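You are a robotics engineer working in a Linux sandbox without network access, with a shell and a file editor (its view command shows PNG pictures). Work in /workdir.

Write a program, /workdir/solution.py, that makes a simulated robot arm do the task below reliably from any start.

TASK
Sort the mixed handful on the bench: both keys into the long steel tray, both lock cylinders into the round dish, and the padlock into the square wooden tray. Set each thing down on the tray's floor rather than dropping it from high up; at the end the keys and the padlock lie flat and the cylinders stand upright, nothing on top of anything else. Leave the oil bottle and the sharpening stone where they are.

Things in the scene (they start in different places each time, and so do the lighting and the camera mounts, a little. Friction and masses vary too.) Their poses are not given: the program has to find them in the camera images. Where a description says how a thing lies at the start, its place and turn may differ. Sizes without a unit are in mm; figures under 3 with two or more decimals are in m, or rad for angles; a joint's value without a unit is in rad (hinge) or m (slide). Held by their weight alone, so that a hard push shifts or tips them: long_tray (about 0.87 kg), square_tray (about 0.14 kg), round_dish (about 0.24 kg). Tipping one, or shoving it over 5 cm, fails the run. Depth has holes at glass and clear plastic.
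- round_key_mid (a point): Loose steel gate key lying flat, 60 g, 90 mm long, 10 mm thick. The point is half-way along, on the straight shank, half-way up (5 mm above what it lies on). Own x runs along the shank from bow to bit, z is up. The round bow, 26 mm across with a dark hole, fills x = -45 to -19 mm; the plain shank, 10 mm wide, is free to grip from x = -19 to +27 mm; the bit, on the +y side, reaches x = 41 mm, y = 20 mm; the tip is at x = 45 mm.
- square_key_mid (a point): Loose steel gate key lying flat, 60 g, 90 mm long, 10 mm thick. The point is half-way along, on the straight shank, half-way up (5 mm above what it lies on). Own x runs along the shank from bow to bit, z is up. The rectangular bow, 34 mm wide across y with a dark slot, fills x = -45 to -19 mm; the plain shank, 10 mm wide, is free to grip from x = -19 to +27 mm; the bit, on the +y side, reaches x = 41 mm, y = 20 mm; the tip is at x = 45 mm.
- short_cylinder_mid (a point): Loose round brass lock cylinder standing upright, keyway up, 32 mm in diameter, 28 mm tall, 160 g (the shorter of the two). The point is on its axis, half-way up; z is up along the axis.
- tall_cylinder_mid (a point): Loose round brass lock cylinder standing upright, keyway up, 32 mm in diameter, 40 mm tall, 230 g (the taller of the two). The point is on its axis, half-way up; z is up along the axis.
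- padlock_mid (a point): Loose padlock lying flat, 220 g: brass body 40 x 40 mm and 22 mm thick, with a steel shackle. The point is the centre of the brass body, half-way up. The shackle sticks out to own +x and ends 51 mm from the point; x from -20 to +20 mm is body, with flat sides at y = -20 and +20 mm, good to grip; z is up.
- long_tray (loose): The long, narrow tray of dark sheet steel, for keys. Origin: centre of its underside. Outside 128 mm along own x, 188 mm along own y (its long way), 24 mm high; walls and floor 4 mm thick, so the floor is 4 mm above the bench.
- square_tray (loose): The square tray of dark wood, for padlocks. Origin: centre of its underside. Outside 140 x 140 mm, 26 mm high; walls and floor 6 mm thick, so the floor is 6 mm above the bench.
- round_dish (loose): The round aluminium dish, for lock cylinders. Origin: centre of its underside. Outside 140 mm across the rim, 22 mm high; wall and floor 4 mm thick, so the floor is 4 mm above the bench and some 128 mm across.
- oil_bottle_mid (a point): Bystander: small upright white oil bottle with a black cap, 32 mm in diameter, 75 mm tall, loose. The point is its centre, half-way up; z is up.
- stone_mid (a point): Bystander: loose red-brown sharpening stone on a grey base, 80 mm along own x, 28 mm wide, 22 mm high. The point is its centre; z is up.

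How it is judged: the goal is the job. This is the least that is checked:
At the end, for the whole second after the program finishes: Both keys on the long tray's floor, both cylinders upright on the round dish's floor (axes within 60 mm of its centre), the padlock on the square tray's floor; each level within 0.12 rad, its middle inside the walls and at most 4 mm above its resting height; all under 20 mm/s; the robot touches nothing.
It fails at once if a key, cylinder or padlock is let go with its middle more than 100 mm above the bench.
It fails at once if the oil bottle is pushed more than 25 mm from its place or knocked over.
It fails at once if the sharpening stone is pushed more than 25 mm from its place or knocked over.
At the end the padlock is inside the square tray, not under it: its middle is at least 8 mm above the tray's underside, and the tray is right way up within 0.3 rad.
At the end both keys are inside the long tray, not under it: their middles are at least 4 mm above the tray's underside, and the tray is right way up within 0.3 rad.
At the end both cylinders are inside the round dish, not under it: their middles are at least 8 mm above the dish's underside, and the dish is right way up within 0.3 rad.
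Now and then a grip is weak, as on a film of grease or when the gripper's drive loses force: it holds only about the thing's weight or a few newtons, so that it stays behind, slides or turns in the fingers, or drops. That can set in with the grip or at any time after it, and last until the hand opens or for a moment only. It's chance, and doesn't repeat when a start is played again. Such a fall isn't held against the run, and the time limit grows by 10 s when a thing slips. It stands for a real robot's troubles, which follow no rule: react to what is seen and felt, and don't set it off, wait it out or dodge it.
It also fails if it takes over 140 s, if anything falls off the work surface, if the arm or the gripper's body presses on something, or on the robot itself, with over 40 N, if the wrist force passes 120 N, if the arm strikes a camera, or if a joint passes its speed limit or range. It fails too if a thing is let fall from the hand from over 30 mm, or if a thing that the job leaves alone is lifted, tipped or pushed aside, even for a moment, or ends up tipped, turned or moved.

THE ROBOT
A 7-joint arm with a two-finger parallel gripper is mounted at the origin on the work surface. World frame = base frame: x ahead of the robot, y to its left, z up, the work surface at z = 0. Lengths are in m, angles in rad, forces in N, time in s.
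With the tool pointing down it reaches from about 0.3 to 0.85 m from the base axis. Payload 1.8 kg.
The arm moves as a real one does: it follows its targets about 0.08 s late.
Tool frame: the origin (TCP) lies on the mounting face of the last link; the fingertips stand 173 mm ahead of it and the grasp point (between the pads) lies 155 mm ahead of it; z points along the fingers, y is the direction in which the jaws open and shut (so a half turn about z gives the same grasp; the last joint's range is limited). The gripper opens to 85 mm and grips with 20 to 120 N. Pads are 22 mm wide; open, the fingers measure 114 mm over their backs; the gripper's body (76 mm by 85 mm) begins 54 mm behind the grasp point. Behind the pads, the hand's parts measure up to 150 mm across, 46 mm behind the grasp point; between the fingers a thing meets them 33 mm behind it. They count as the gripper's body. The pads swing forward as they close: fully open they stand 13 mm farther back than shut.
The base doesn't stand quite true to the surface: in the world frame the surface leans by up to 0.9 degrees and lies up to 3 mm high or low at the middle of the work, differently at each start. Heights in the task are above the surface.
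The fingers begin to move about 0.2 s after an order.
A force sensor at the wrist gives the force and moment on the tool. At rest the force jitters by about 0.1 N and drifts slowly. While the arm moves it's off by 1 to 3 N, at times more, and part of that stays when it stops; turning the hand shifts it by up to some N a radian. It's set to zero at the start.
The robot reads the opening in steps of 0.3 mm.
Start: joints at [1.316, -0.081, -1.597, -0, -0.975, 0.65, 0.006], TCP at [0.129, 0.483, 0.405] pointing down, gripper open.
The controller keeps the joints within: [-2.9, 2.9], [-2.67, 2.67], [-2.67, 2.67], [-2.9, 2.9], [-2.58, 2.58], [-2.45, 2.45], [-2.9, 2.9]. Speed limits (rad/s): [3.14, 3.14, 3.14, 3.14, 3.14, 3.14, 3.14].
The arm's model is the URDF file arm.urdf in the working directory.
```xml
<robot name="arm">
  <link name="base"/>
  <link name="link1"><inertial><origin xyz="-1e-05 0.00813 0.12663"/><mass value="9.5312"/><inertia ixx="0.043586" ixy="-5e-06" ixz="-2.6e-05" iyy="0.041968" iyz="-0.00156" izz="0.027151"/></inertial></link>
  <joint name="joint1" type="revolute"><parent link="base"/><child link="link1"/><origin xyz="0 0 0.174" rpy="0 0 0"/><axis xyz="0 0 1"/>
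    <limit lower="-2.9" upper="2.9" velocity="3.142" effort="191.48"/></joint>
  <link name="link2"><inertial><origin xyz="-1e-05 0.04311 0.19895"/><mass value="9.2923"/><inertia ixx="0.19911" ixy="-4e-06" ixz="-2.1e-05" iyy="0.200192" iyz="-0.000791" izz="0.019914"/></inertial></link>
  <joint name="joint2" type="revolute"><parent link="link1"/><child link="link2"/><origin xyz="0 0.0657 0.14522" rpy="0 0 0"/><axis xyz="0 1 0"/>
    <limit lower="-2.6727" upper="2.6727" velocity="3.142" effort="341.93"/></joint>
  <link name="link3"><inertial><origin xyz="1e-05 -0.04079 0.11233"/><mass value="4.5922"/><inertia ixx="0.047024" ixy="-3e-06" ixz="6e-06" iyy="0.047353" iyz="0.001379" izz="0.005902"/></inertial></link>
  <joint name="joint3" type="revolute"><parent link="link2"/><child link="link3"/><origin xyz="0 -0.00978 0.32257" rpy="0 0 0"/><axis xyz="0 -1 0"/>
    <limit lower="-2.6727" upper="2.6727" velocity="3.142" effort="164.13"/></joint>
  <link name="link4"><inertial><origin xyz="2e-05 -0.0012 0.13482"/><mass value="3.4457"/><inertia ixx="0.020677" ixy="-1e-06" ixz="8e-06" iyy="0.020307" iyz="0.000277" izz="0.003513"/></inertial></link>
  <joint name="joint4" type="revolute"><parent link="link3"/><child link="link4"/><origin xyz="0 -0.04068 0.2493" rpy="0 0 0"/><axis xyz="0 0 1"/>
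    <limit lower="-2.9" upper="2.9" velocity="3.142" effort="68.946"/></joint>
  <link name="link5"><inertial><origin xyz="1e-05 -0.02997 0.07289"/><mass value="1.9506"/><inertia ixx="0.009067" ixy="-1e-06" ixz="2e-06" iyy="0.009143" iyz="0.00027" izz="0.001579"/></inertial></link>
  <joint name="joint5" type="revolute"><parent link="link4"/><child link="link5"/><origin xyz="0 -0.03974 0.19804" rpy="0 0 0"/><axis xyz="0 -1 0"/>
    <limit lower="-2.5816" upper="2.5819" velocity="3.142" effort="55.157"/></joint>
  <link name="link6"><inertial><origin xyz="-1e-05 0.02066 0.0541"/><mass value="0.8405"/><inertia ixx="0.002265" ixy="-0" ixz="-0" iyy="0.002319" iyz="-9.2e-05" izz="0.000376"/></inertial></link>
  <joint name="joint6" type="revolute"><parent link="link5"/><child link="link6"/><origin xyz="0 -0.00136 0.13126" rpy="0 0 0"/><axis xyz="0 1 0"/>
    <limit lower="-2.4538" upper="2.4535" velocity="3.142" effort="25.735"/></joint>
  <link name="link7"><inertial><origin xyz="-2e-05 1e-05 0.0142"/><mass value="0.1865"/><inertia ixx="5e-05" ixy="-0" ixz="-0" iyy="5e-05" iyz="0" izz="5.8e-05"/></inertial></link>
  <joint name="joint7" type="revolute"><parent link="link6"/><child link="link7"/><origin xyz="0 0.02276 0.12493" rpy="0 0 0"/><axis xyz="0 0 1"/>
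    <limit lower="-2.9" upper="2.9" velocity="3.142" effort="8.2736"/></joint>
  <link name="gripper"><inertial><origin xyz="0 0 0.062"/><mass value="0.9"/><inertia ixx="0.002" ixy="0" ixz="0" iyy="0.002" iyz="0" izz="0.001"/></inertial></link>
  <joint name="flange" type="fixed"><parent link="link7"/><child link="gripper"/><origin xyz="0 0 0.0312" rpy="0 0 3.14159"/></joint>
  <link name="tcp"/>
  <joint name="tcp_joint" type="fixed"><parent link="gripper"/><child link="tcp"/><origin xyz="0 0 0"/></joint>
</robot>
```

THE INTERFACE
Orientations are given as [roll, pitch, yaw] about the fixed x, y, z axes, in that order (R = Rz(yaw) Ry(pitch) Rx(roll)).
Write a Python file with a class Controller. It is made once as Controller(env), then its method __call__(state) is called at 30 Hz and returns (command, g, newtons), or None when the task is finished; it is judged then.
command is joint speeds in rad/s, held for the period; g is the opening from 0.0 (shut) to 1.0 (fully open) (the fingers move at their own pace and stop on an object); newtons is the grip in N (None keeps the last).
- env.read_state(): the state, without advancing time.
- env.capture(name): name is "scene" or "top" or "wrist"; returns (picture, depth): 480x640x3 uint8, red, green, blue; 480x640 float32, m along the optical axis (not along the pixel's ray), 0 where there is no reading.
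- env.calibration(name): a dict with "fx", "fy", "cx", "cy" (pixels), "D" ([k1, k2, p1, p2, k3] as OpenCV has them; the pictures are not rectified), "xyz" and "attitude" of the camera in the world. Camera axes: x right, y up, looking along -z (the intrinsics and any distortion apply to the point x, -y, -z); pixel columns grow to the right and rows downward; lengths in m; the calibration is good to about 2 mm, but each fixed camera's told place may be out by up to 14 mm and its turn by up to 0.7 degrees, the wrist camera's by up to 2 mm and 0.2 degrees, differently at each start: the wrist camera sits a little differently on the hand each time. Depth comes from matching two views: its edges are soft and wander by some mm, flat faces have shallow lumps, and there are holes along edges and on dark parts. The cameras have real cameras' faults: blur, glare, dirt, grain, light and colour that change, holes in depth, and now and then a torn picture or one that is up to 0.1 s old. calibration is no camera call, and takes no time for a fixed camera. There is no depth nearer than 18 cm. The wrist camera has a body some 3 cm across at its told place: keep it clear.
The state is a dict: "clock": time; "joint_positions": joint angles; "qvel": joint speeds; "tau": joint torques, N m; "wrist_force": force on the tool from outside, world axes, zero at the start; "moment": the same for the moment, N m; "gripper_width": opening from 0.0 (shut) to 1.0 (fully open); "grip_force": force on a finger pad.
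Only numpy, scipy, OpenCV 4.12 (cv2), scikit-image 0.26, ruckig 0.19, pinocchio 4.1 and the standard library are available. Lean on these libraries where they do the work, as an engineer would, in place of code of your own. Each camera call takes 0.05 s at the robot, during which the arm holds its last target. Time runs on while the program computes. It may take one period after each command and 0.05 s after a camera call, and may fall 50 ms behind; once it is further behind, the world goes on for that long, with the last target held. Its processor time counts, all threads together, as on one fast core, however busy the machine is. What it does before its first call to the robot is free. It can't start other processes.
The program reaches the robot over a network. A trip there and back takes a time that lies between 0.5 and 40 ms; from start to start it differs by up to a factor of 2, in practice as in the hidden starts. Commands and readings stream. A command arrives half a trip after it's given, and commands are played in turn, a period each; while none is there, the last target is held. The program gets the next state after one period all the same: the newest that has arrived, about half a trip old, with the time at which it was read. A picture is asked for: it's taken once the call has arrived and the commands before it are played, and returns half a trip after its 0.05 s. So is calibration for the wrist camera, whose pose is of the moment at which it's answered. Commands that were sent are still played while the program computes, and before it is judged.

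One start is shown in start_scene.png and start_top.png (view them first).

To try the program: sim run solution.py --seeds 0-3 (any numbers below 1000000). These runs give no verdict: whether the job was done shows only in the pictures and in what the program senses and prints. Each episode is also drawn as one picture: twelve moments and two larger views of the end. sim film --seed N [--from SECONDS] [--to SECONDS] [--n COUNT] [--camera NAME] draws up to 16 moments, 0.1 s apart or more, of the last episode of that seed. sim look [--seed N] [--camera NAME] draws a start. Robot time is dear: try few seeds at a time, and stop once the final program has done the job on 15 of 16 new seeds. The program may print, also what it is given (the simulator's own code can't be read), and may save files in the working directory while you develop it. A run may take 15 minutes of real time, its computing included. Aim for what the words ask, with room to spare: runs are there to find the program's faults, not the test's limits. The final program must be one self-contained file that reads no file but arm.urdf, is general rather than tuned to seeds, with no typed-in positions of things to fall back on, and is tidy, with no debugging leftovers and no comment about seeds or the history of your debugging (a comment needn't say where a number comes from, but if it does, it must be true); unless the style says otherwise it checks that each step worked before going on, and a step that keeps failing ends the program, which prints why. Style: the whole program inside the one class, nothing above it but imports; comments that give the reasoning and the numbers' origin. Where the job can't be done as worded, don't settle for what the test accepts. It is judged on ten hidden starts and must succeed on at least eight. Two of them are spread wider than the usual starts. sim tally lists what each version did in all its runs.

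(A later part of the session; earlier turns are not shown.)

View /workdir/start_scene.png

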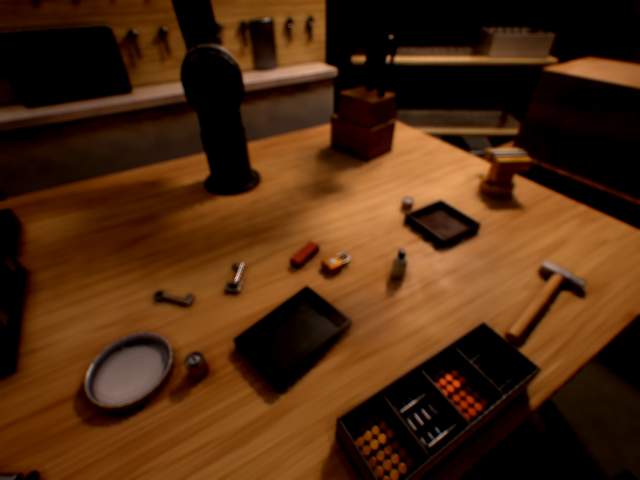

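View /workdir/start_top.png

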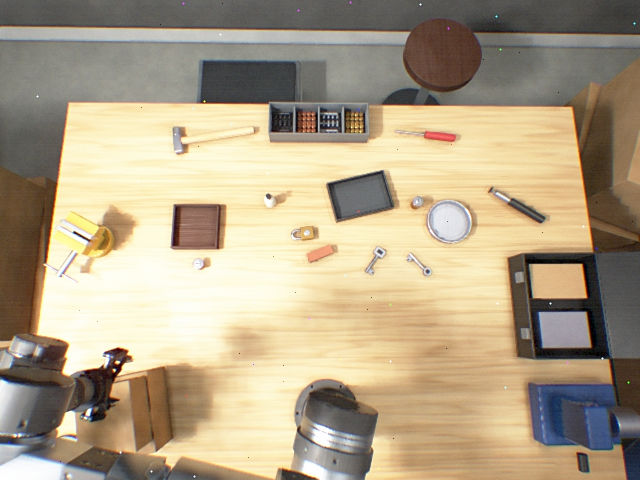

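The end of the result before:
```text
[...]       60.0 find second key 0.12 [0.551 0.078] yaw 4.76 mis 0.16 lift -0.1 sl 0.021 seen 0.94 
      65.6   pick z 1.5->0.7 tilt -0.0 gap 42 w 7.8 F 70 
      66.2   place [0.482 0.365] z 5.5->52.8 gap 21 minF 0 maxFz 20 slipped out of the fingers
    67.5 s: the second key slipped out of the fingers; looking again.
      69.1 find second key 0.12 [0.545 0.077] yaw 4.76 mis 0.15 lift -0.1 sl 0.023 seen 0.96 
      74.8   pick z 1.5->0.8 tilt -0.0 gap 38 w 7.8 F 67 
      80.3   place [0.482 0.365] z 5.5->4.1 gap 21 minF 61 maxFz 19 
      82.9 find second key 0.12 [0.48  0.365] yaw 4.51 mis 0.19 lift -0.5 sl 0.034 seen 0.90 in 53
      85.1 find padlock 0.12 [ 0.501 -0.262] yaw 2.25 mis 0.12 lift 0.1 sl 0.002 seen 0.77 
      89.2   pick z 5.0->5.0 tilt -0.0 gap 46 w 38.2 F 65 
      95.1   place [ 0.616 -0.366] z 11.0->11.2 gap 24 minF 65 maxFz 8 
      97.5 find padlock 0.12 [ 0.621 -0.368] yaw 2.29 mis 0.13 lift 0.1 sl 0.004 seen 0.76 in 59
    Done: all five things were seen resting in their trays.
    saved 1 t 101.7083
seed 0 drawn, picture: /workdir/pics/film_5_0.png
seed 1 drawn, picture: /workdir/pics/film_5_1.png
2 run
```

View /workdir/pics/film_5_0.png

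```bash
cd /workdir; cat > dev/tr.py <<'E'
import pickle,sys,numpy as np
tr,raw=pickle.load(open(f'data/r{sys.argv[1]}.pkl','rb')); a,b=map(float,sys.argv[2:4]); k=int(sys.argv[4]) if len(sys.argv)>4 else 1
np.set_printoptions(suppress=True,linewidth=200)
for t,ph,p,m,f,w,F,M in [x for x in tr if a<=x[0]<=b][::k]: print(f'{t:.2f}',ph,(p[:3]*1e3).round(1),p[3:].round(2),((m-p[:3])*1e3).round(1),f.round(1),f'w {w:.1f} F {F:.1f}',M.round(2))
E
python3 dev/tr.py 0 43.7 45.1; echo; python3 dev/tr.py 1 65.2 66.3; echo; python3 dev/tr.py 0 11.3 24.5 4
```

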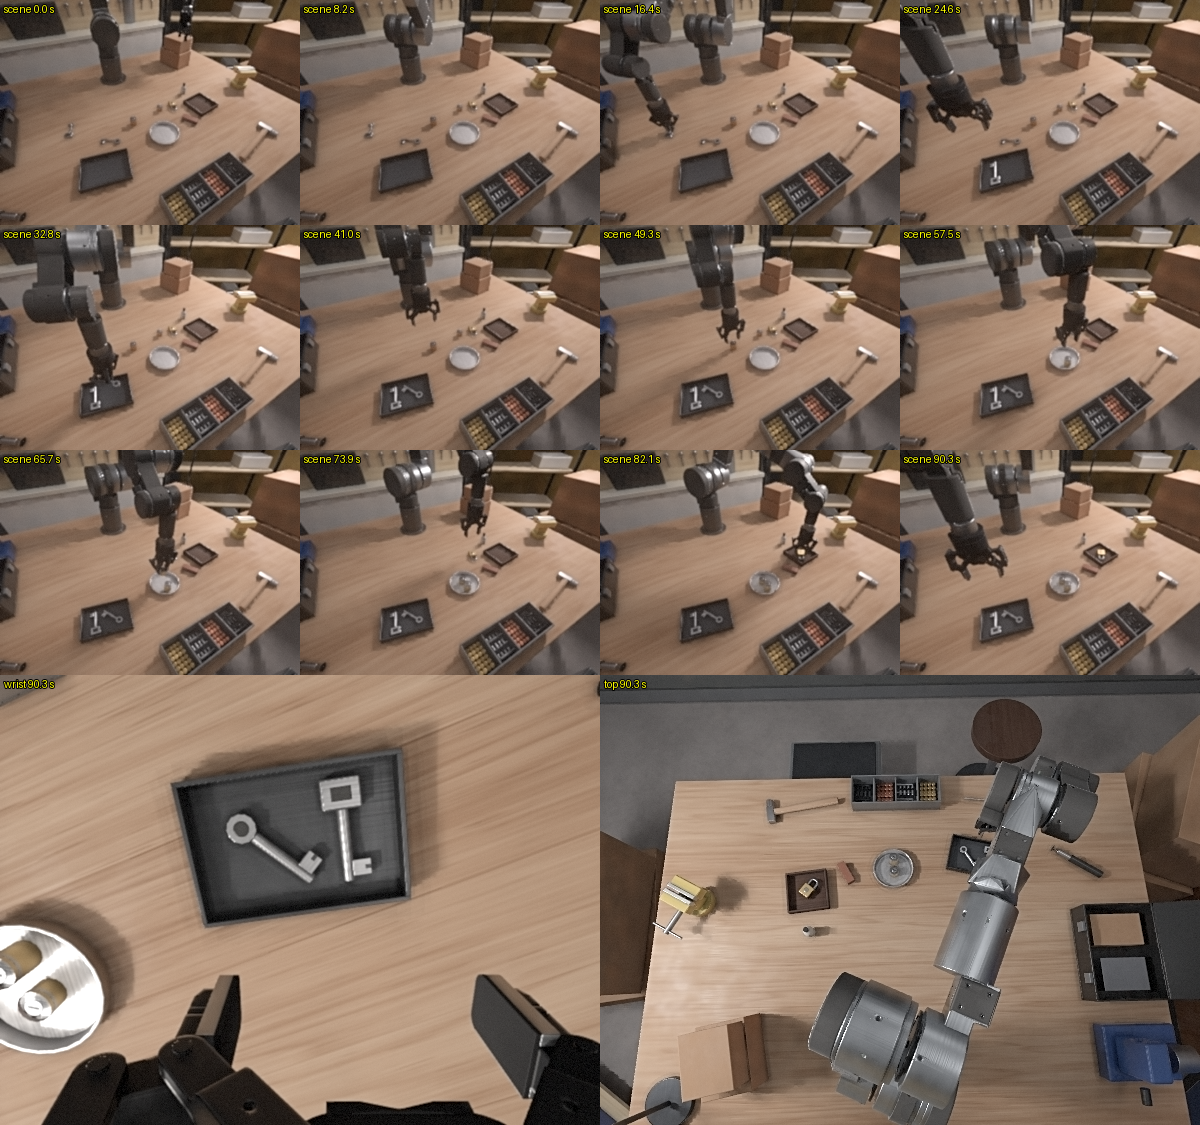

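```text
43.71 pick [471.5 -61.5   6.2] [0. 0.] [-0.4  0.2  4.1] [ 4.5 -4.9 -0.2] w 51.9 F 0.0 [-0.18 -0.14 -0.04]
43.74 pick [471.5 -61.5   5.4] [0. 0.] [-0.4  0.2  3.7] [ 3.9 -4.7  0.1] w 51.9 F 0.0 [-0.17 -0.13 -0.06]
43.77 pick [471.5 -61.5   5. ] [0. 0.] [-0.4  0.2  2.6] [ 4.6 -4.8  0.3] w 51.9 F 0.0 [-0.18 -0.15 -0.06]
43.81 pick [471.5 -61.5   5. ] [0. 0.] [-0.5  0.2  1.4] [ 4.4 -5.  -0.1] w 51.9 F 0.0 [-0.19 -0.15 -0.06]
43.84 pick [471.5 -61.5   5. ] [0. 0.] [-0.8  0.2  0.3] [ 4.  -4.9 -0.3] w 51.9 F 0.0 [-0.18 -0.15 -0.06]
43.88 pick [471.5 -61.5   5. ] [0. 0.] [-1.2  0.3 -0.4] [ 4.4 -5.1 -0.5] w 51.9 F 0.0 [-0.18 -0.14 -0.05]
43.91 pick [471.5 -61.5   5. ] [0. 0.] [-1.4  0.3 -0.7] [ 4.1 -4.9 -0.5] w 51.9 F 0.0 [-0.19 -0.12 -0.05]
43.94 pick [471.5 -61.5   5. ] [0. 0.] [-1.2  0.3 -0.6] [ 4.  -4.9 -0.4] w 51.9 F 0.0 [-0.19 -0.13 -0.05]
43.98 pick [471.5 -61.5   5. ] [0. 0.] [-0.8  0.2 -0.3] [ 4.2 -5.1  0.4] w 51.9 F 0.0 [-0.18 -0.15 -0.05]
44.01 pick [471.5 -61.5   5. ] [0. 0.] [-0.4  0.2 -0.2] [ 4.6 -5.1  0.3] w 51.9 F 0.0 [-0.19 -0.17 -0.05]
44.04 pick [471.5 -61.5   5. ] [0. 0.] [-0.5  0.2 -0.2] [ 4.5 -5.2  0.2] w 51.9 F 0.0 [-0.2  -0.16 -0.06]
44.08 pick [471.5 -61.5   5. ] [0. 0.] [-0.9  0.2 -0.5] [ 4.  -4.9 -0.4] w 48.3 F 0.0 [-0.19 -0.12 -0.05]
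44.11 pick [471.5 -61.5   5. ] [0. 0.] [-1.   0.3 -0.6] [ 4.  -5.  -0.6] w 43.7 F 0.0 [-0.19 -0.12 -0.05]
44.14 pick [471.5 -61.5   5. ] [0. 0.] [-0.8  0.2 -0.5] [ 4.1 -4.5 -0.3] w 38.8 F 0.0 [-0.18 -0.13 -0.06]
44.17 pick [471.5 -61.5   5. ] [0. 0.] [-0.5  0.1 -0.3] [ 4.2 -5.7  3.3] w 34.0 F 2.4 [-0.85 -0.11 -0.08]
44.21 pick [471.5 -61.5   5. ] [0. 0.] [-0.3 -0.1  0.2] [ 3.6 -5.  -1.7] w 30.7 F 59.4 [-0.2  -0.07 -0.06]
44.24 pick [471.5 -61.5   5. ] [0. 0.] [ 0.4 -0.   0.1] [ 6.2 -5.5 -1.6] w 30.7 F 59.4 [-0.25 -0.31 -0.06]
44.27 pick [471.5 -61.5   5. ] [0. 0.] [0.2 0.1 0.1] [ 4.8 -4.5 -1.5] w 30.7 F 59.6 [-0.17 -0.18 -0.05]
44.31 pick [471.5 -61.5   5. ] [0. 0.] [0.1 0.1 0. ] [ 4.7 -4.2  2. ] w 30.7 F 60.1 [-0.08 -0.25 -0.04]
44.34 carry [471.5 -61.5   5.1] [0. 0.] [0.1 0.1 0. ] [ 4.2 -4.8  2.8] w 30.7 F 60.0 [-0.17 -0.17 -0.05]
44.38 carry [471.5 -61.5   5.4] [0. 0.] [ 0.1  0.2 -0.4] [ 4.6 -4.6  3.5] w 30.7 F 59.9 [-0.08 -0.19 -0.04]
44.41 carry [471.5 -61.5   6.4] [0. 0.] [ 0.1  0.2 -1.4] [ 4.3 -4.8  2.8] w 30.7 F 59.9 [-0.11 -0.19 -0.05]
44.44 carry [471.5 -61.5   8.3] [0. 0.] [ 0.1  0.2 -3.4] [ 4.6 -4.5  2. ] w 31.3 F 24.4 [-0.14 -0.25 -0.06]
44.48 carry [471.5 -61.5  11.4] [0. 0.] [-0.1  0.1 -6.6] [ 4.8 -4.4  0.9] w 31.3 F 14.3 [-0.12 -0.28 -0.05]
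44.51 carry [471.5 -61.5  15.4] [0. 0.] [ -0.1   0.1 -10.6] [ 5.4 -4.7 -0.6] w 31.3 F 12.3 [-0.16 -0.3  -0.06]
44.54 carry [471.5 -61.5  20. ] [0. 0.] [ -1.    0.3 -15.1] [ 6.8 -5.2 -1.6] w 31.7 F 11.7 [-0.2  -0.41 -0.06]
44.58 carry [471.5 -61.5  25. ] [0. 0.] [ -4.    0.6 -19.2] [ 4.9 -4.9 -2.6] w 31.7 F 11.4 [-0.21 -0.24 -0.06]
44.61 carry [471.5 -61.5  30. ] [0. 0.] [ -7.    1.1 -22. ] [ 3.1 -5.4 -2.7] w 31.7 F 10.7 [-0.16 -0.04 -0.05]
44.64 carry [471.5 -61.5  35. ] [0. 0.] [ -8.    1.4 -23.1] [ 3.1 -5.2 -2.9] w 31.7 F 9.6 [-0.15 -0.03 -0.05]
44.67 carry [471.5 -61.5  40. ] [0. 0.] [ -7.    1.4 -22.5] [ 3.8 -4.5 -1.7] w 31.7 F 8.1 [-0.07 -0.06 -0.04]
44.71 carry [471.5 -61.5  45. ] [0. 0.] [ -5.1   1.2 -21.3] [ 4.7 -5.2 -1.3] w 31.3 F 6.4 [-0.11 -0.14 -0.05]
44.74 carry [471.5 -61.5  50. ] [0. 0.] [ -3.4   1.  -20.2] [ 4.4 -4.7 -1.1] w 31.3 F 4.8 [-0.09 -0.17 -0.04]
44.77 carry [471.5 -61.5  54.9] [0. 0.] [ -2.7   1.  -19.6] [ 4.3 -4.4 -0.9] w 31.0 F 7.3 [-0.1  -0.17 -0.06]
44.81 carry [471.5 -61.5  59.7] [0. 0.] [ -2.5   1.  -19.3] [ 4.6 -4.3 -1.2] w 30.0 F 9.4 [-0.14 -0.18 -0.06]
44.84 carry [471.5 -61.5  63.9] [0. 0.] [ -2.7   1.1 -18.4] [ 3.8 -4.3 -0.8] w 24.8 F 0.0 [-0.19 -0.14 -0.05]
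44.88 carry [471.5 -61.5  66.8] [0. 0.] [ -2.7   1.1 -16.4] [ 4.2 -4.8 -0.4] w 19.6 F 0.0 [-0.19 -0.14 -0.06]
44.91 carry [471.5 -61.5  68.3] [0. 0.] [ -2.6   1.2 -13.1] [ 4.6 -4.  -0. ] w 14.0 F 0.0 [-0.18 -0.12 -0.05]
44.94 carry [471.5 -61.5  68.7] [0. 0.] [-2.1  1.2 -8.9] [ 4.4 -4.7 -0.4] w 8.8 F 0.0 [-0.18 -0.14 -0.05]
44.98 carry [471.5 -61.5  68.7] [0. 0.] [-1.2  1.1 -5. ] [ 4.5 -5.   0.7] w 3.6 F 0.0 [-0.19 -0.13 -0.05]
45.01  [471.5 -61.5  68.7] [0. 0.] [-0.3  1.  -2.3] [ 4.7 -5.2  1.5] w 0.3 F 0.0 [-0.19 -0.16 -0.06]
45.04  [471.5 -61.5  68.7] [0. 0.] [ 0.4  0.9 -0.8] [ 5.  -4.9  1.1] w 0.0 F 0.0 [-0.18 -0.18 -0.05]
45.08  [471.5 -61.5  68.7] [0. 0.] [ 0.3  1.  -0.6] [ 4.9 -5.2  0.8] w 0.0 F 0.0 [-0.19 -0.17 -0.05]

65.20 pick [550.5  78.    0.7] [1.62 0.  ] [ 0.2  0.2 -1.5] [-2.3  0.6 11.8] w 30.0 F 5.8 [-0.1   0.57 -0.  ]
65.23 pick [550.5  78.    0.7] [1.62 0.  ] [ 0.1  0.2 -1.6] [-1.8  0.3 11.5] w 30.0 F 5.8 [-0.1   0.57 -0.01]
65.27 pick [550.5  78.    0.7] [1.62 0.  ] [ 0.1  0.2 -1.6] [-1.8  0.3 11.6] w 30.0 F 5.8 [-0.1   0.57 -0.01]
65.30 pick [550.5  78.    0.7] [1.62 0.  ] [ 0.1  0.2 -1.6] [-2.   0.4 11.6] w 30.0 F 5.8 [-0.1   0.56 -0.01]
65.33 pick [550.5  78.    0.7] [1.62 0.  ] [ 0.1  0.2 -1.6] [-1.8  0.4 11.6] w 30.0 F 5.8 [-0.1   0.57 -0.01]
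65.37 pick [550.5  78.    0.7] [1.62 0.  ] [ 0.5  0.2 -1.3] [-2.3  0.4 15.1] w 26.4 F 7.7 [-0.04  0.61 -0.01]
65.40 pick [550.5  78.    0.7] [1.62 0.  ] [ 0.6  0.3 -1. ] [-3.2  0.4 20.4] w 21.9 F 10.8 [-0.1   0.53 -0.01]
65.43 pick [550.5  78.    0.7] [1.62 0.  ] [ 0.8  0.3 -0.8] [-2.9  0.3 17.9] w 17.0 F 9.2 [-0.11  0.4  -0.02]
65.47 pick [550.5  78.    0.7] [1.62 0.  ] [ 1.3  0.4 -0.7] [ 0.8  1.  11. ] w 12.1 F 5.6 [-0.06  0.89 -0.02]
65.50 pick [550.5  78.    0.7] [1.62 0.  ] [ 0.9  0.4 -0.5] [-2.7  1.2  8.2] w 7.8 F 64.2 [ 0.13  0.89 -0.01]
65.53 pick [550.5  78.    0.7] [1.62 0.  ] [ 0.9  0.3 -0.6] [-2.7  0.4 15.9] w 7.8 F 68.7 [-0.1   0.69 -0.01]
65.57 pick [550.5  78.    0.7] [1.62 0.  ] [ 0.9  0.3 -0.6] [-2.9  0.7 18.4] w 7.8 F 69.4 [-0.01  0.8  -0.  ]
65.60 pick [550.5  78.    0.7] [1.62 0.  ] [ 0.9  0.3 -0.6] [-2.7  0.8 19. ] w 7.8 F 69.5 [-0.01  0.78 -0.  ]
65.63 carry [550.5  78.    0.8] [1.62 0.  ] [ 0.9  0.3 -0.7] [-2.8  0.1 19.3] w 7.8 F 69.6 [-0.11  0.78 -0.01]
65.67 carry [550.5  78.    1.2] [1.62 0.  ] [ 0.9  0.3 -1. ] [-2.7  0.7 19.4] w 7.8 F 69.6 [-0.02  0.8  -0.01]
65.70 carry [550.5  78.    2.1] [1.62 0.  ] [ 1.7  0.4 -2. ] [ 0.1  1.1 16.5] w 7.8 F 70.3 [-0.05  0.31 -0.01]
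65.73 carry [550.5  78.    4.1] [1.62 0.  ] [ 2.2  0.5 -3.9] [ 0.8  0.9 15.9] w 7.8 F 69.9 [-0.    0.1  -0.01]
65.77 carry [550.5  78.    7.1] [1.62 0.  ] [ 2.3  0.5 -7.2] [ 1.2  0.4 20.4] w 9.5 F 30.4 [-0.08 -0.14 -0.01]
65.80 carry [550.5  78.   11.1] [1.62 0.  ] [  1.9   0.4 -11.1] [2.7 0.5 7.3] w 9.8 F 13.7 [-0.   -0.14 -0.  ]
65.83 carry [550.5  78.   15.8] [1.62 0.  ] [  0.2   0.2 -15.7] [2.2 1.  0.3] w 9.8 F 6.8 [ 0.01 -0.17 -0.01]
65.87 carry [550.5  78.   20.7] [1.62 0.  ] [ -3.3  -0.2 -20.5] [ 0.3  1.2 -1.3] w 9.8 F 6.5 [ 0.01 -0.01 -0.01]
65.90 carry [550.5  78.   25.7] [1.62 0.  ] [ -6.9  -0.7 -24.3] [-0.1  0.4 -3.7] w 9.8 F 6.4 [-0.03  0.1  -0.02]
65.93 carry [550.5  78.   30.7] [1.62 0.  ] [ -8.7  -1.  -26. ] [-0.7 -0.2 -3.6] w 9.8 F 5.9 [-0.04  0.13 -0.01]
65.97 carry [550.5  78.   35.7] [1.62 0.  ] [ -8.1  -0.9 -25.4] [-0.6  0.6 -2.1] w 9.8 F 4.6 [-0.04  0.12 -0.02]
66.00 carry [550.5  78.   40.7] [1.62 0.  ] [ -5.6  -0.5 -23.6] [0.7 0.1 0.1] w 7.5 F 0.0 [-0.01  0.01 -0.01]
66.03 carry [550.5  78.   45.5] [1.62 0.  ] [ -2.9  -0.1 -21.3] [1.3 0.1 0. ] w 2.3 F 0.0 [-0.   -0.07 -0.02]
66.07 carry [550.5  78.   49.2] [1.62 0.  ] [ -1.2   0.2 -18.6] [1.1 0.7 1.1] w 0.3 F 0.0 [ 0.   -0.07 -0.01]
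66.10 carry [550.5  78.   51.6] [1.62 0.  ] [ -0.8   0.2 -15.5] [0.4 0.3 0.6] w 0.0 F 0.0 [-0.01 -0.04 -0.01]
66.13 carry [550.5  78.   52.6] [1.62 0.  ] [ -0.9   0.2 -11.8] [0.2 0.5 0. ] w 0.0 F 0.0 [-0.02  0.01 -0.02]
66.17 carry [550.5  78.   52.8] [1.62 0.  ] [-0.8  0.3 -7.8] [-0.2  0.6  0.2] w 0.0 F 0.0 [-0.01  0.02 -0.01]
66.20  [550.5  78.   52.8] [1.62 0.  ] [-0.3  0.4 -4.3] [0.2 1.  0.2] w 0.0 F 0.0 [ 0.    0.02 -0.02]
66.23  [550.5  78.   52.8] [1.62 0.  ] [ 0.6  0.5 -1.9] [0.4 0.7 1. ] w 0.0 F 0.0 [-0.02 -0.02 -0.01]
66.27  [550.5  78.   52.8] [1.62 0.  ] [ 1.1  0.5 -0.8] [1.6 0.8 0.7] w 0.0 F 0.0 [-0.01 -0.06 -0.02]
66.30  [550.5  78.   52.8] [1.62 0.  ] [ 0.8  0.5 -0.8] [1.4 0.9 0.5] w 0.0 F 0.0 [-0.01 -0.04 -0.01]

11.30  [ 325.8 -338.7  135. ] [-0.76  0.  ] [ 2.3 -1.1  3.9] [ 2.8 -9.   0.1] w 84.9 F 0.0 [-0.31 -0.1  -0.1 ]
11.95 pick [ 326.6 -338.8  135. ] [-0.76  0.  ] [-0.9  0.4  0.1] [ 3.3 -8.7 -0.4] w 84.9 F 0.0 [-0.31 -0.11 -0.09]
12.08 pick [ 335.1 -340.5  135. ] [-0.68  0.  ] [-9.6  2.2 -1.1] [ 3.2 -8.6  0.5] w 84.9 F 0.0 [-0.32 -0.12 -0.09]
12.22 pick [ 350.4 -343.5  135. ] [-0.55  0.  ] [-18.9   5.5  -4.9] [ 2.5 -8.1 -0.2] w 68.2 F 0.0 [-0.28 -0.06 -0.08]
12.35 pick [ 361.6 -345.6  135. ] [-0.46  0.  ] [-14.1   3.4  -4.7] [ 4.5 -7.2 -0.5] w 49.0 F 0.0 [-0.29 -0.16 -0.06]
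12.48 pick [ 363.5 -346.   135. ] [-0.44  0.  ] [-6.8  2.  -5.4] [ 4.5 -7.   0. ] w 30.4 F 0.0 [-0.29 -0.2  -0.08]
12.62 pick [ 363.5 -346.   133.6] [-0.44  0.  ] [-4.4  1.5 -2.4] [ 3.6 -6.9  0.2] w 30.0 F 0.0 [-0.26 -0.12 -0.07]
12.75 pick [ 363.5 -346.   118.3] [-0.44  0.  ] [-1.2 -0.3 13.6] [ 2.6 -6.4  0.2] w 30.0 F 0.0 [-0.19 -0.08 -0.07]
12.88 pick [ 363.5 -346.    87.1] [-0.44  0.  ] [ 4.2 -4.7 32.2] [ 3.9 -7.2  1.8] w 30.0 F 0.0 [-0.29 -0.16 -0.07]
13.02 pick [ 363.5 -346.    58.1] [-0.44  0.  ] [ 1.6 -2.  26.2] [ 4.3 -8.3 -1. ] w 30.0 F 0.0 [-0.29 -0.12 -0.08]
13.15 pick [ 363.5 -346.    47. ] [-0.44  0.  ] [-0.2 -0.1  8.8] [ 4.4 -7.3 -1.7] w 30.0 F 0.0 [-0.25 -0.13 -0.07]
13.28 pick [ 363.5 -346.    46.5] [-0.44  0.  ] [-0.2 -0.1  0.8] [ 3.5 -7.4 -1.1] w 30.0 F 0.0 [-0.27 -0.12 -0.08]
13.42 pick [ 363.5 -346.    46.5] [-0.44  0.  ] [ 1.1 -1.1  1.6] [ 3.8 -6.9  0.1] w 30.0 F 0.0 [-0.26 -0.13 -0.07]
13.55 pick [ 363.5 -346.    46.5] [-0.44  0.  ] [ 0.7 -0.5  1. ] [ 3.6 -7.  -0. ] w 30.0 F 0.0 [-0.27 -0.13 -0.08]
13.68 pick [ 363.5 -346.    45.2] [-0.44  0.  ] [0.1 0.1 1.6] [ 4.  -7.1 -0.3] w 30.0 F 0.0 [-0.27 -0.12 -0.07]
13.82 pick [ 363.5 -346.    39.9] [-0.44  0.  ] [ 0.7 -0.4  5.8] [ 3.8 -7.5  0.3] w 30.0 F 0.0 [-0.26 -0.13 -0.08]
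13.95 pick [ 363.5 -346.    34.6] [-0.44  0.  ] [-0.   0.2  5. ] [ 2.9 -7.   0. ] w 30.0 F 0.0 [-0.26 -0.12 -0.07]
14.08 pick [ 363.5 -346.    29.3] [-0.44  0.  ] [-0.4  0.5  4.3] [ 3.7 -7.   0.4] w 30.0 F 0.0 [-0.27 -0.13 -0.08]
14.22 pick [ 363.5 -346.    23.9] [-0.44  0.  ] [-0.3  0.3  4.3] [ 3.9 -7.3 -0.1] w 30.0 F 0.0 [-0.26 -0.13 -0.07]
14.35 pick [ 363.5 -346.    18.6] [-0.44  0.  ] [-0.4  0.3  4.2] [ 4.  -7.2 -0.1] w 30.0 F 0.0 [-0.27 -0.13 -0.07]
14.48 pick [ 363.5 -346.    13.3] [-0.44  0.  ] [-0.4  0.3  4.2] [ 3.7 -7.1  0.1] w 30.0 F 0.0 [-0.28 -0.13 -0.08]
14.62 pick [ 363.5 -346.     7.9] [-0.44  0.  ] [-0.3  0.4  4.2] [ 3.8 -7.3 -0.1] w 30.0 F 0.0 [-0.27 -0.12 -0.07]
14.75 pick [ 363.5 -346.     5.5] [-0.44  0.  ] [-0.2  0.4  1.4] [ 3.8 -7.5 -0.3] w 30.0 F 0.0 [-0.28 -0.13 -0.06]
14.88 pick [ 363.5 -346.     4.4] [-0.44  0.  ] [-0.7  0.8  0.5] [ 3.5 -7.2 -0.5] w 30.0 F 0.0 [-0.25 -0.12 -0.08]
15.02 pick [ 363.5 -346.     2.8] [-0.44  0.  ] [ 0.3 -0.3  1.9] [ 3.6 -7.4 -0.2] w 30.0 F 0.0 [-0.27 -0.13 -0.07]
15.15 pick [ 363.5 -346.     1.2] [-0.44  0.  ] [-0.2  0.4  1.4] [ 3.1 -7.  -0.3] w 30.0 F 0.0 [-0.26 -0.12 -0.07]
15.28 pick [ 363.5 -346.    -0.3] [-0.44  0.  ] [-0.1  0.4  1.2] [ 3.6 -6.9  6.8] w 30.0 F 4.0 [-0.14 -0.17 -0.08]
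15.42 pick [ 363.5 -346.     0.6] [-0.44  0.  ] [0.1 0.2 0.4] [ 1.5 -5.8  7.3] w 30.0 F 3.6 [ 0.19  0.19 -0.02]
15.55 pick [ 363.5 -346.     1.3] [-0.44  0.  ] [ 0.1  0.2 -0.4] [ 1.8 -6.   8.1] w 30.0 F 4.2 [ 0.17  0.19 -0.03]
15.68 pick [ 363.5 -346.     2.4] [-0.44  0.  ] [ 0.1  0.2 -1.5] [ 2.3 -5.7  8.7] w 30.0 F 4.5 [ 0.2   0.17 -0.03]
15.82 pick [ 363.5 -346.     2.4] [-0.44  0.  ] [ 0.1  0.2 -1.5] [ 1.9 -5.9  8.8] w 30.0 F 4.4 [ 0.19  0.18 -0.04]
15.95 pick [ 363.5 -346.     2.4] [-0.44  0.  ] [ 0.5  1.1 -1.3] [ 5.2  0.8 12.1] w 26.4 F 6.1 [ 1.19 -0.41 -0.07]
16.08 pick [ 363.5 -346.     2.4] [-0.44  0.  ] [ 1.5  0.5 -0.6] [ 4.2 -2.6  7.2] w 7.8 F 62.8 [ 0.57 -0.12 -0.07]
16.22 carry [ 363.5 -346.     2.5] [-0.44  0.  ] [ 1.5  0.4 -0.6] [ 3.1 -3.6 17.2] w 7.8 F 66.8 [ 0.51 -0.01 -0.06]
16.35 carry [ 363.5 -346.     8.8] [-0.44  0.  ] [ 1.5  0.4 -7. ] [ 3.9 -3.6 16.2] w 7.8 F 66.6 [ 0.5  -0.14 -0.06]
16.48 carry [ 363.5 -346.    27.4] [-0.44  0.  ] [ -4.2   5.1 -23.7] [ 2.4 -6.8 -3.5] w 7.8 F 61.2 [-0.24  0.01 -0.07]
16.62 carry [ 363.5 -346.    47.4] [-0.44  0.  ] [ -1.5   3.  -22. ] [ 4.1 -8.5 -0.7] w 7.8 F 61.2 [-0.35 -0.18 -0.07]
16.75 carry [ 363.5 -346.    65.9] [-0.44  0.  ] [ -0.8   2.8 -19.8] [ 3.3 -6.9 -0.9] w 7.8 F 61.2 [-0.27 -0.11 -0.08]
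16.88 carry [ 363.5 -346.    72. ] [-0.44  0.  ] [ 0.3  2.  -8. ] [ 4.4 -7.4  0.1] w 7.8 F 61.2 [-0.27 -0.12 -0.07]
17.02 carry [ 364.7 -345.8   72. ] [-0.44  0.  ] [ 0.2  0.9 -1.7] [ 4.1 -7.3 -0.2] w 7.8 F 61.2 [-0.29 -0.15 -0.07]
17.15 carry [ 377.1 -343.3   72. ] [-0.43  0.  ] [-13.   -0.1  -1.2] [ 2.1 -7.3 -1. ] w 7.8 F 61.2 [-0.29 -0.01 -0.08]
17.28 carry [ 400.  -337.1   72. ] [-0.4  0. ] [-19.9  -4.8   1.2] [ 3.1 -7.2 -0.6] w 7.8 F 61.2 [-0.3  -0.09 -0.08]
17.42 carry [ 423.5 -329.    72. ] [-0.38  0.  ] [-19.   -6.1   0.2] [ 3.5 -6.9 -2. ] w 7.8 F 61.2 [-0.27 -0.13 -0.07]
17.55 carry [ 446.9 -319.9   72. ] [-0.36  0.  ] [-18.8  -6.2  -0.5] [ 4.1 -6.1 -1.9] w 7.8 F 61.2 [-0.25 -0.13 -0.07]
17.68 carry [ 470.2 -310.8   72. ] [-0.34  0.  ] [-18.6  -6.4  -0.4] [ 3.1 -6.  -0.8] w 7.8 F 61.2 [-0.24 -0.14 -0.07]
17.82 carry [ 493.7 -302.2   72. ] [-0.32  0.  ] [-18.7  -6.   -0.3] [ 4.  -6.9 -0.8] w 7.8 F 61.2 [-0.24 -0.13 -0.07]
17.95 carry [ 517.4 -295.    72. ] [-0.3  0. ] [-19.   -4.9  -0.4] [ 3.8 -5.2 -0.2] w 7.8 F 61.2 [-0.24 -0.14 -0.06]
18.08 carry [ 541.4 -289.9   72. ] [-0.29  0.  ] [-19.5  -3.1  -0.6] [ 4.3 -5.9 -1.1] w 7.8 F 61.2 [-0.23 -0.14 -0.07]
18.22 carry [ 565.9 -287.7   72. ] [-0.27  0.  ] [-20.1  -0.5  -0.9] [ 3.5 -7.1 -1. ] w 7.8 F 61.2 [-0.23 -0.14 -0.06]
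18.35 carry [ 591.  -289.1   72. ] [-0.26  0.  ] [-20.8   2.6  -1.3] [ 4.3 -5.9 -0.4] w 7.8 F 61.2 [-0.22 -0.14 -0.06]
18.48 carry [ 616.3 -294.8   72. ] [-0.25  0.  ] [-21.    6.3  -1.8] [ 3.9 -6.4 -1.6] w 7.8 F 61.2 [-0.21 -0.15 -0.06]
18.62 carry [ 632.2 -300.8   72. ] [-0.25  0.  ] [-12.3   6.   -2.6] [ 4.4 -5.4 -0.7] w 7.8 F 61.2 [-0.23 -0.2  -0.06]
18.75 carry [ 634.3 -301.7   72. ] [-0.24  0.  ] [-1.6  1.7 -4.3] [ 5.1 -6.7 -1.1] w 7.8 F 61.2 [-0.27 -0.22 -0.06]
18.88 carry [ 634.3 -301.7   72. ] [-0.24  0.  ] [-0.8  1.4 -2.8] [ 4.8 -6.1 -0.2] w 7.8 F 61.2 [-0.24 -0.17 -0.06]
19.02 carry [ 634.3 -301.7   72. ] [-0.24  0.  ] [-1.6  1.7 -3.7] [ 3.8 -6.5 -1.7] w 7.8 F 61.2 [-0.23 -0.11 -0.07]
19.15 carry [ 634.3 -301.7   72. ] [-0.24  0.  ] [-0.2  1.1 -1. ] [ 4.4 -6.1 -0.6] w 7.8 F 61.2 [-0.22 -0.15 -0.06]
19.28 carry [ 634.3 -301.7   72. ] [-0.24  0.  ] [-0.2  1.2 -0.5] [ 3.8 -5.9 -1. ] w 7.8 F 61.2 [-0.23 -0.14 -0.06]
19.42 carry [ 634.3 -301.7   71.9] [-0.24  0.  ] [-0.1  1.   0. ] [ 3.9 -6.2 -0.8] w 7.8 F 61.2 [-0.24 -0.13 -0.06]
19.55 carry [ 634.3 -301.7   68.1] [-0.24  0.  ] [0.1 1.  4. ] [ 3.7 -5.9 -1.3] w 7.8 F 61.2 [-0.21 -0.12 -0.06]
19.68 carry [ 634.3 -301.7   62.8] [-0.24  0.  ] [ 3.5 -0.6 10.3] [ 4.1 -5.9 -0.7] w 7.8 F 61.2 [-0.23 -0.15 -0.06]
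19.82 carry [ 634.3 -301.7   57.4] [-0.24  0.  ] [ 3.6 -0.8 10.5] [ 3.9 -6.6 -0.1] w 7.8 F 61.2 [-0.24 -0.15 -0.06]
19.95 carry [ 634.3 -301.7   52.1] [-0.24  0.  ] [0.2 0.7 5.6] [ 3.7 -6.4 -1. ] w 7.8 F 61.2 [-0.21 -0.12 -0.07]
20.08 carry [ 634.3 -301.7   46.8] [-0.24  0.  ] [0.  0.1 5.1] [ 4.  -5.9 -1.2] w 7.8 F 61.2 [-0.22 -0.14 -0.06]
20.22 carry [ 634.3 -301.7   41.4] [-0.24  0.  ] [-0.2  0.1  4.8] [ 3.7 -6.3 -0.7] w 7.8 F 61.2 [-0.23 -0.13 -0.07]
20.35 carry [ 634.3 -301.7   36.1] [-0.24  0.  ] [-0.4  0.1  4.5] [ 4.  -6.2 -0.9] w 7.8 F 61.2 [-0.24 -0.14 -0.07]
20.48 carry [ 634.3 -301.7   30.8] [-0.24  0.  ] [-0.5  0.1  4.4] [ 4.1 -6.1 -0.9] w 7.8 F 61.2 [-0.23 -0.14 -0.07]
20.62 carry [ 634.3 -301.7   25.4] [-0.24  0.  ] [-0.4 -0.   4.3] [ 4.5 -6.  -1.1] w 7.8 F 61.2 [-0.23 -0.14 -0.06]
20.75 carry [ 634.3 -301.7   20.1] [-0.24  0.  ] [-0.4 -0.1  4.3] [ 3.8 -6.1 -0.8] w 7.8 F 61.2 [-0.22 -0.14 -0.06]
20.88 carry [ 634.3 -301.7   15.1] [-0.24  0.  ] [-0.4 -0.2  4. ] [ 4.  -6.3 -0.9] w 7.8 F 61.2 [-0.23 -0.13 -0.06]
21.02 carry [ 634.3 -301.7   14.4] [-0.24  0.  ] [-0.9  0.  -0.2] [ 4.  -5.9 -1.1] w 7.8 F 61.2 [-0.23 -0.15 -0.06]
21.15 carry [ 634.3 -301.7   12.6] [-0.24  0.  ] [-0.3 -0.   1.5] [ 4.4 -5.9 -0.6] w 7.8 F 61.2 [-0.23 -0.14 -0.06]
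21.28 carry [ 634.3 -301.7   10.6] [-0.24  0.  ] [ 0.3 -0.4  2.5] [ 4.2 -5.5 -0.6] w 7.8 F 61.2 [-0.22 -0.15 -0.06]
21.42 carry [ 634.3 -301.7    8.6] [-0.24  0.  ] [-0.5  0.   1.5] [ 4.1 -5.7 -0.8] w 7.8 F 61.2 [-0.22 -0.15 -0.06]
21.55 carry [ 634.3 -301.7    6.6] [-0.24  0.  ] [-0.4 -0.1  1.6] [ 3.7 -5.6 -0.9] w 7.8 F 61.2 [-0.22 -0.15 -0.07]
21.68 carry [ 634.3 -301.7    4.7] [-0.24  0.  ] [-0.3  0.   1.5] [ 3.7 -6.1  7.4] w 7.8 F 65.7 [-0.26 -0.13 -0.06]
21.82 carry [ 634.3 -301.7    5.7] [-0.24  0.  ] [ 0.  -0.2  0.6] [ 2.1 -5.   6.9] w 7.8 F 64.9 [-0.01  0.27 -0.04]
21.95  [ 634.3 -301.7    6.2] [-0.24  0.  ] [ 0.1 -0.2  0. ] [ 1.9 -5.2  6.2] w 7.8 F 64.7 [-0.02  0.27 -0.04]
22.08  [ 634.3 -301.7    6.2] [-0.24  0.  ] [ 0.1 -0.2  0. ] [ 2.  -5.1  6.4] w 7.8 F 64.8 [-0.02  0.28 -0.05]
22.22  [ 634.3 -301.7    6.2] [-0.24  0.  ] [ 0.8 -1.   0. ] [ 6.7 -2.5  1.1] w 16.3 F 0.0 [ 0.08 -0.35 -0.07]
22.35  [ 634.3 -301.7    6.2] [-0.24  0.  ] [ 0.5  0.1 -0.7] [ 3.7 -5.7 -0.2] w 30.0 F 0.0 [-0.23 -0.11 -0.06]
22.48  [ 634.3 -301.7    6.7] [-0.24  0.  ] [ 0.5 -0.5 -1.1] [ 4.2 -6.6  0.1] w 30.0 F 0.0 [-0.26 -0.15 -0.07]
22.62  [ 634.3 -301.7   17.2] [-0.24  0.  ] [ -0.4   0.  -11.7] [ 4.2 -6.6  0.2] w 30.0 F 0.0 [-0.25 -0.18 -0.06]
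22.75  [ 634.3 -301.7   47.6] [-0.24  0.  ] [ -7.7   4.  -35.7] [ 3.1 -5.1 -2.4] w 30.0 F 0.0 [-0.19 -0.09 -0.06]
22.88  [ 634.3 -301.7   87.2] [-0.24  0.  ] [ -4.6   2.7 -39.2] [ 4.8 -5.6 -0.4] w 30.0 F 0.0 [-0.24 -0.16 -0.06]
23.02  [ 634.3 -301.7  120.4] [-0.24  0.  ] [ -1.7   1.8 -29.5] [ 3.2 -5.3  0.3] w 30.0 F 0.0 [-0.24 -0.14 -0.06]
23.15  [ 634.3 -301.7  134. ] [-0.24  0.  ] [  0.4   1.4 -10.7] [ 4.1 -5.5  1.3] w 30.0 F 0.0 [-0.22 -0.15 -0.06]
23.28  [ 634.3 -301.7  135. ] [-0.24  0.  ] [ 0.5  1.3 -1.3] [ 4.1 -6.4  0.7] w 30.0 F 0.0 [-0.24 -0.15 -0.07]
23.42  [ 632.2 -302.2  141.1] [-0.26  0.  ] [ 0.6  2.7 -8.9] [ 4.1 -6.1 -0.6] w 30.0 F 0.0 [-0.25 -0.15 -0.05]
23.55  [ 624.1 -304.2  164.6] [-0.31  0.  ] [  3.2   5.6 -26.1] [ 4.7 -5.6 -1.9] w 38.2 F 0.0 [-0.21 -0.16 -0.07]
23.68  [ 613.3 -306.9  195.7] [-0.39  0.  ] [  6.3   4.9 -28.8] [ 2.1 -6.4 -0.2] w 57.8 F 0.0 [-0.25 -0.15 -0.06]
23.82  [ 606.2 -308.7  216.1] [-0.43  0.  ] [  4.9   2.7 -14.9] [ 4.7 -7.2  0.6] w 76.4 F 0.0 [-0.27 -0.11 -0.08]
23.95  [ 604.9 -309.   220. ] [-0.44  0.  ] [1.4 0.7 0.9] [ 4.2 -7.4  1.1] w 84.9 F 0.0 [-0.27 -0.1  -0.08]
24.08  [ 604.9 -309.   220. ] [-0.44  0.  ] [-0.7  1.4 -0.2] [ 3.6 -7.  -1.2] w 84.9 F 0.0 [-0.25 -0.11 -0.07]
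24.22  [ 604.9 -309.   220. ] [-0.44  0.  ] [0.4 0.8 1.6] [ 4.5 -7.2  1. ] w 84.9 F 0.0 [-0.29 -0.16 -0.07]
24.35  [ 604.8 -309.   220. ] [-0.44  0.  ] [-0.5  1.1 -0. ] [ 3.8 -7.2 -0.6] w 84.9 F 0.0 [-0.26 -0.12 -0.07]
```

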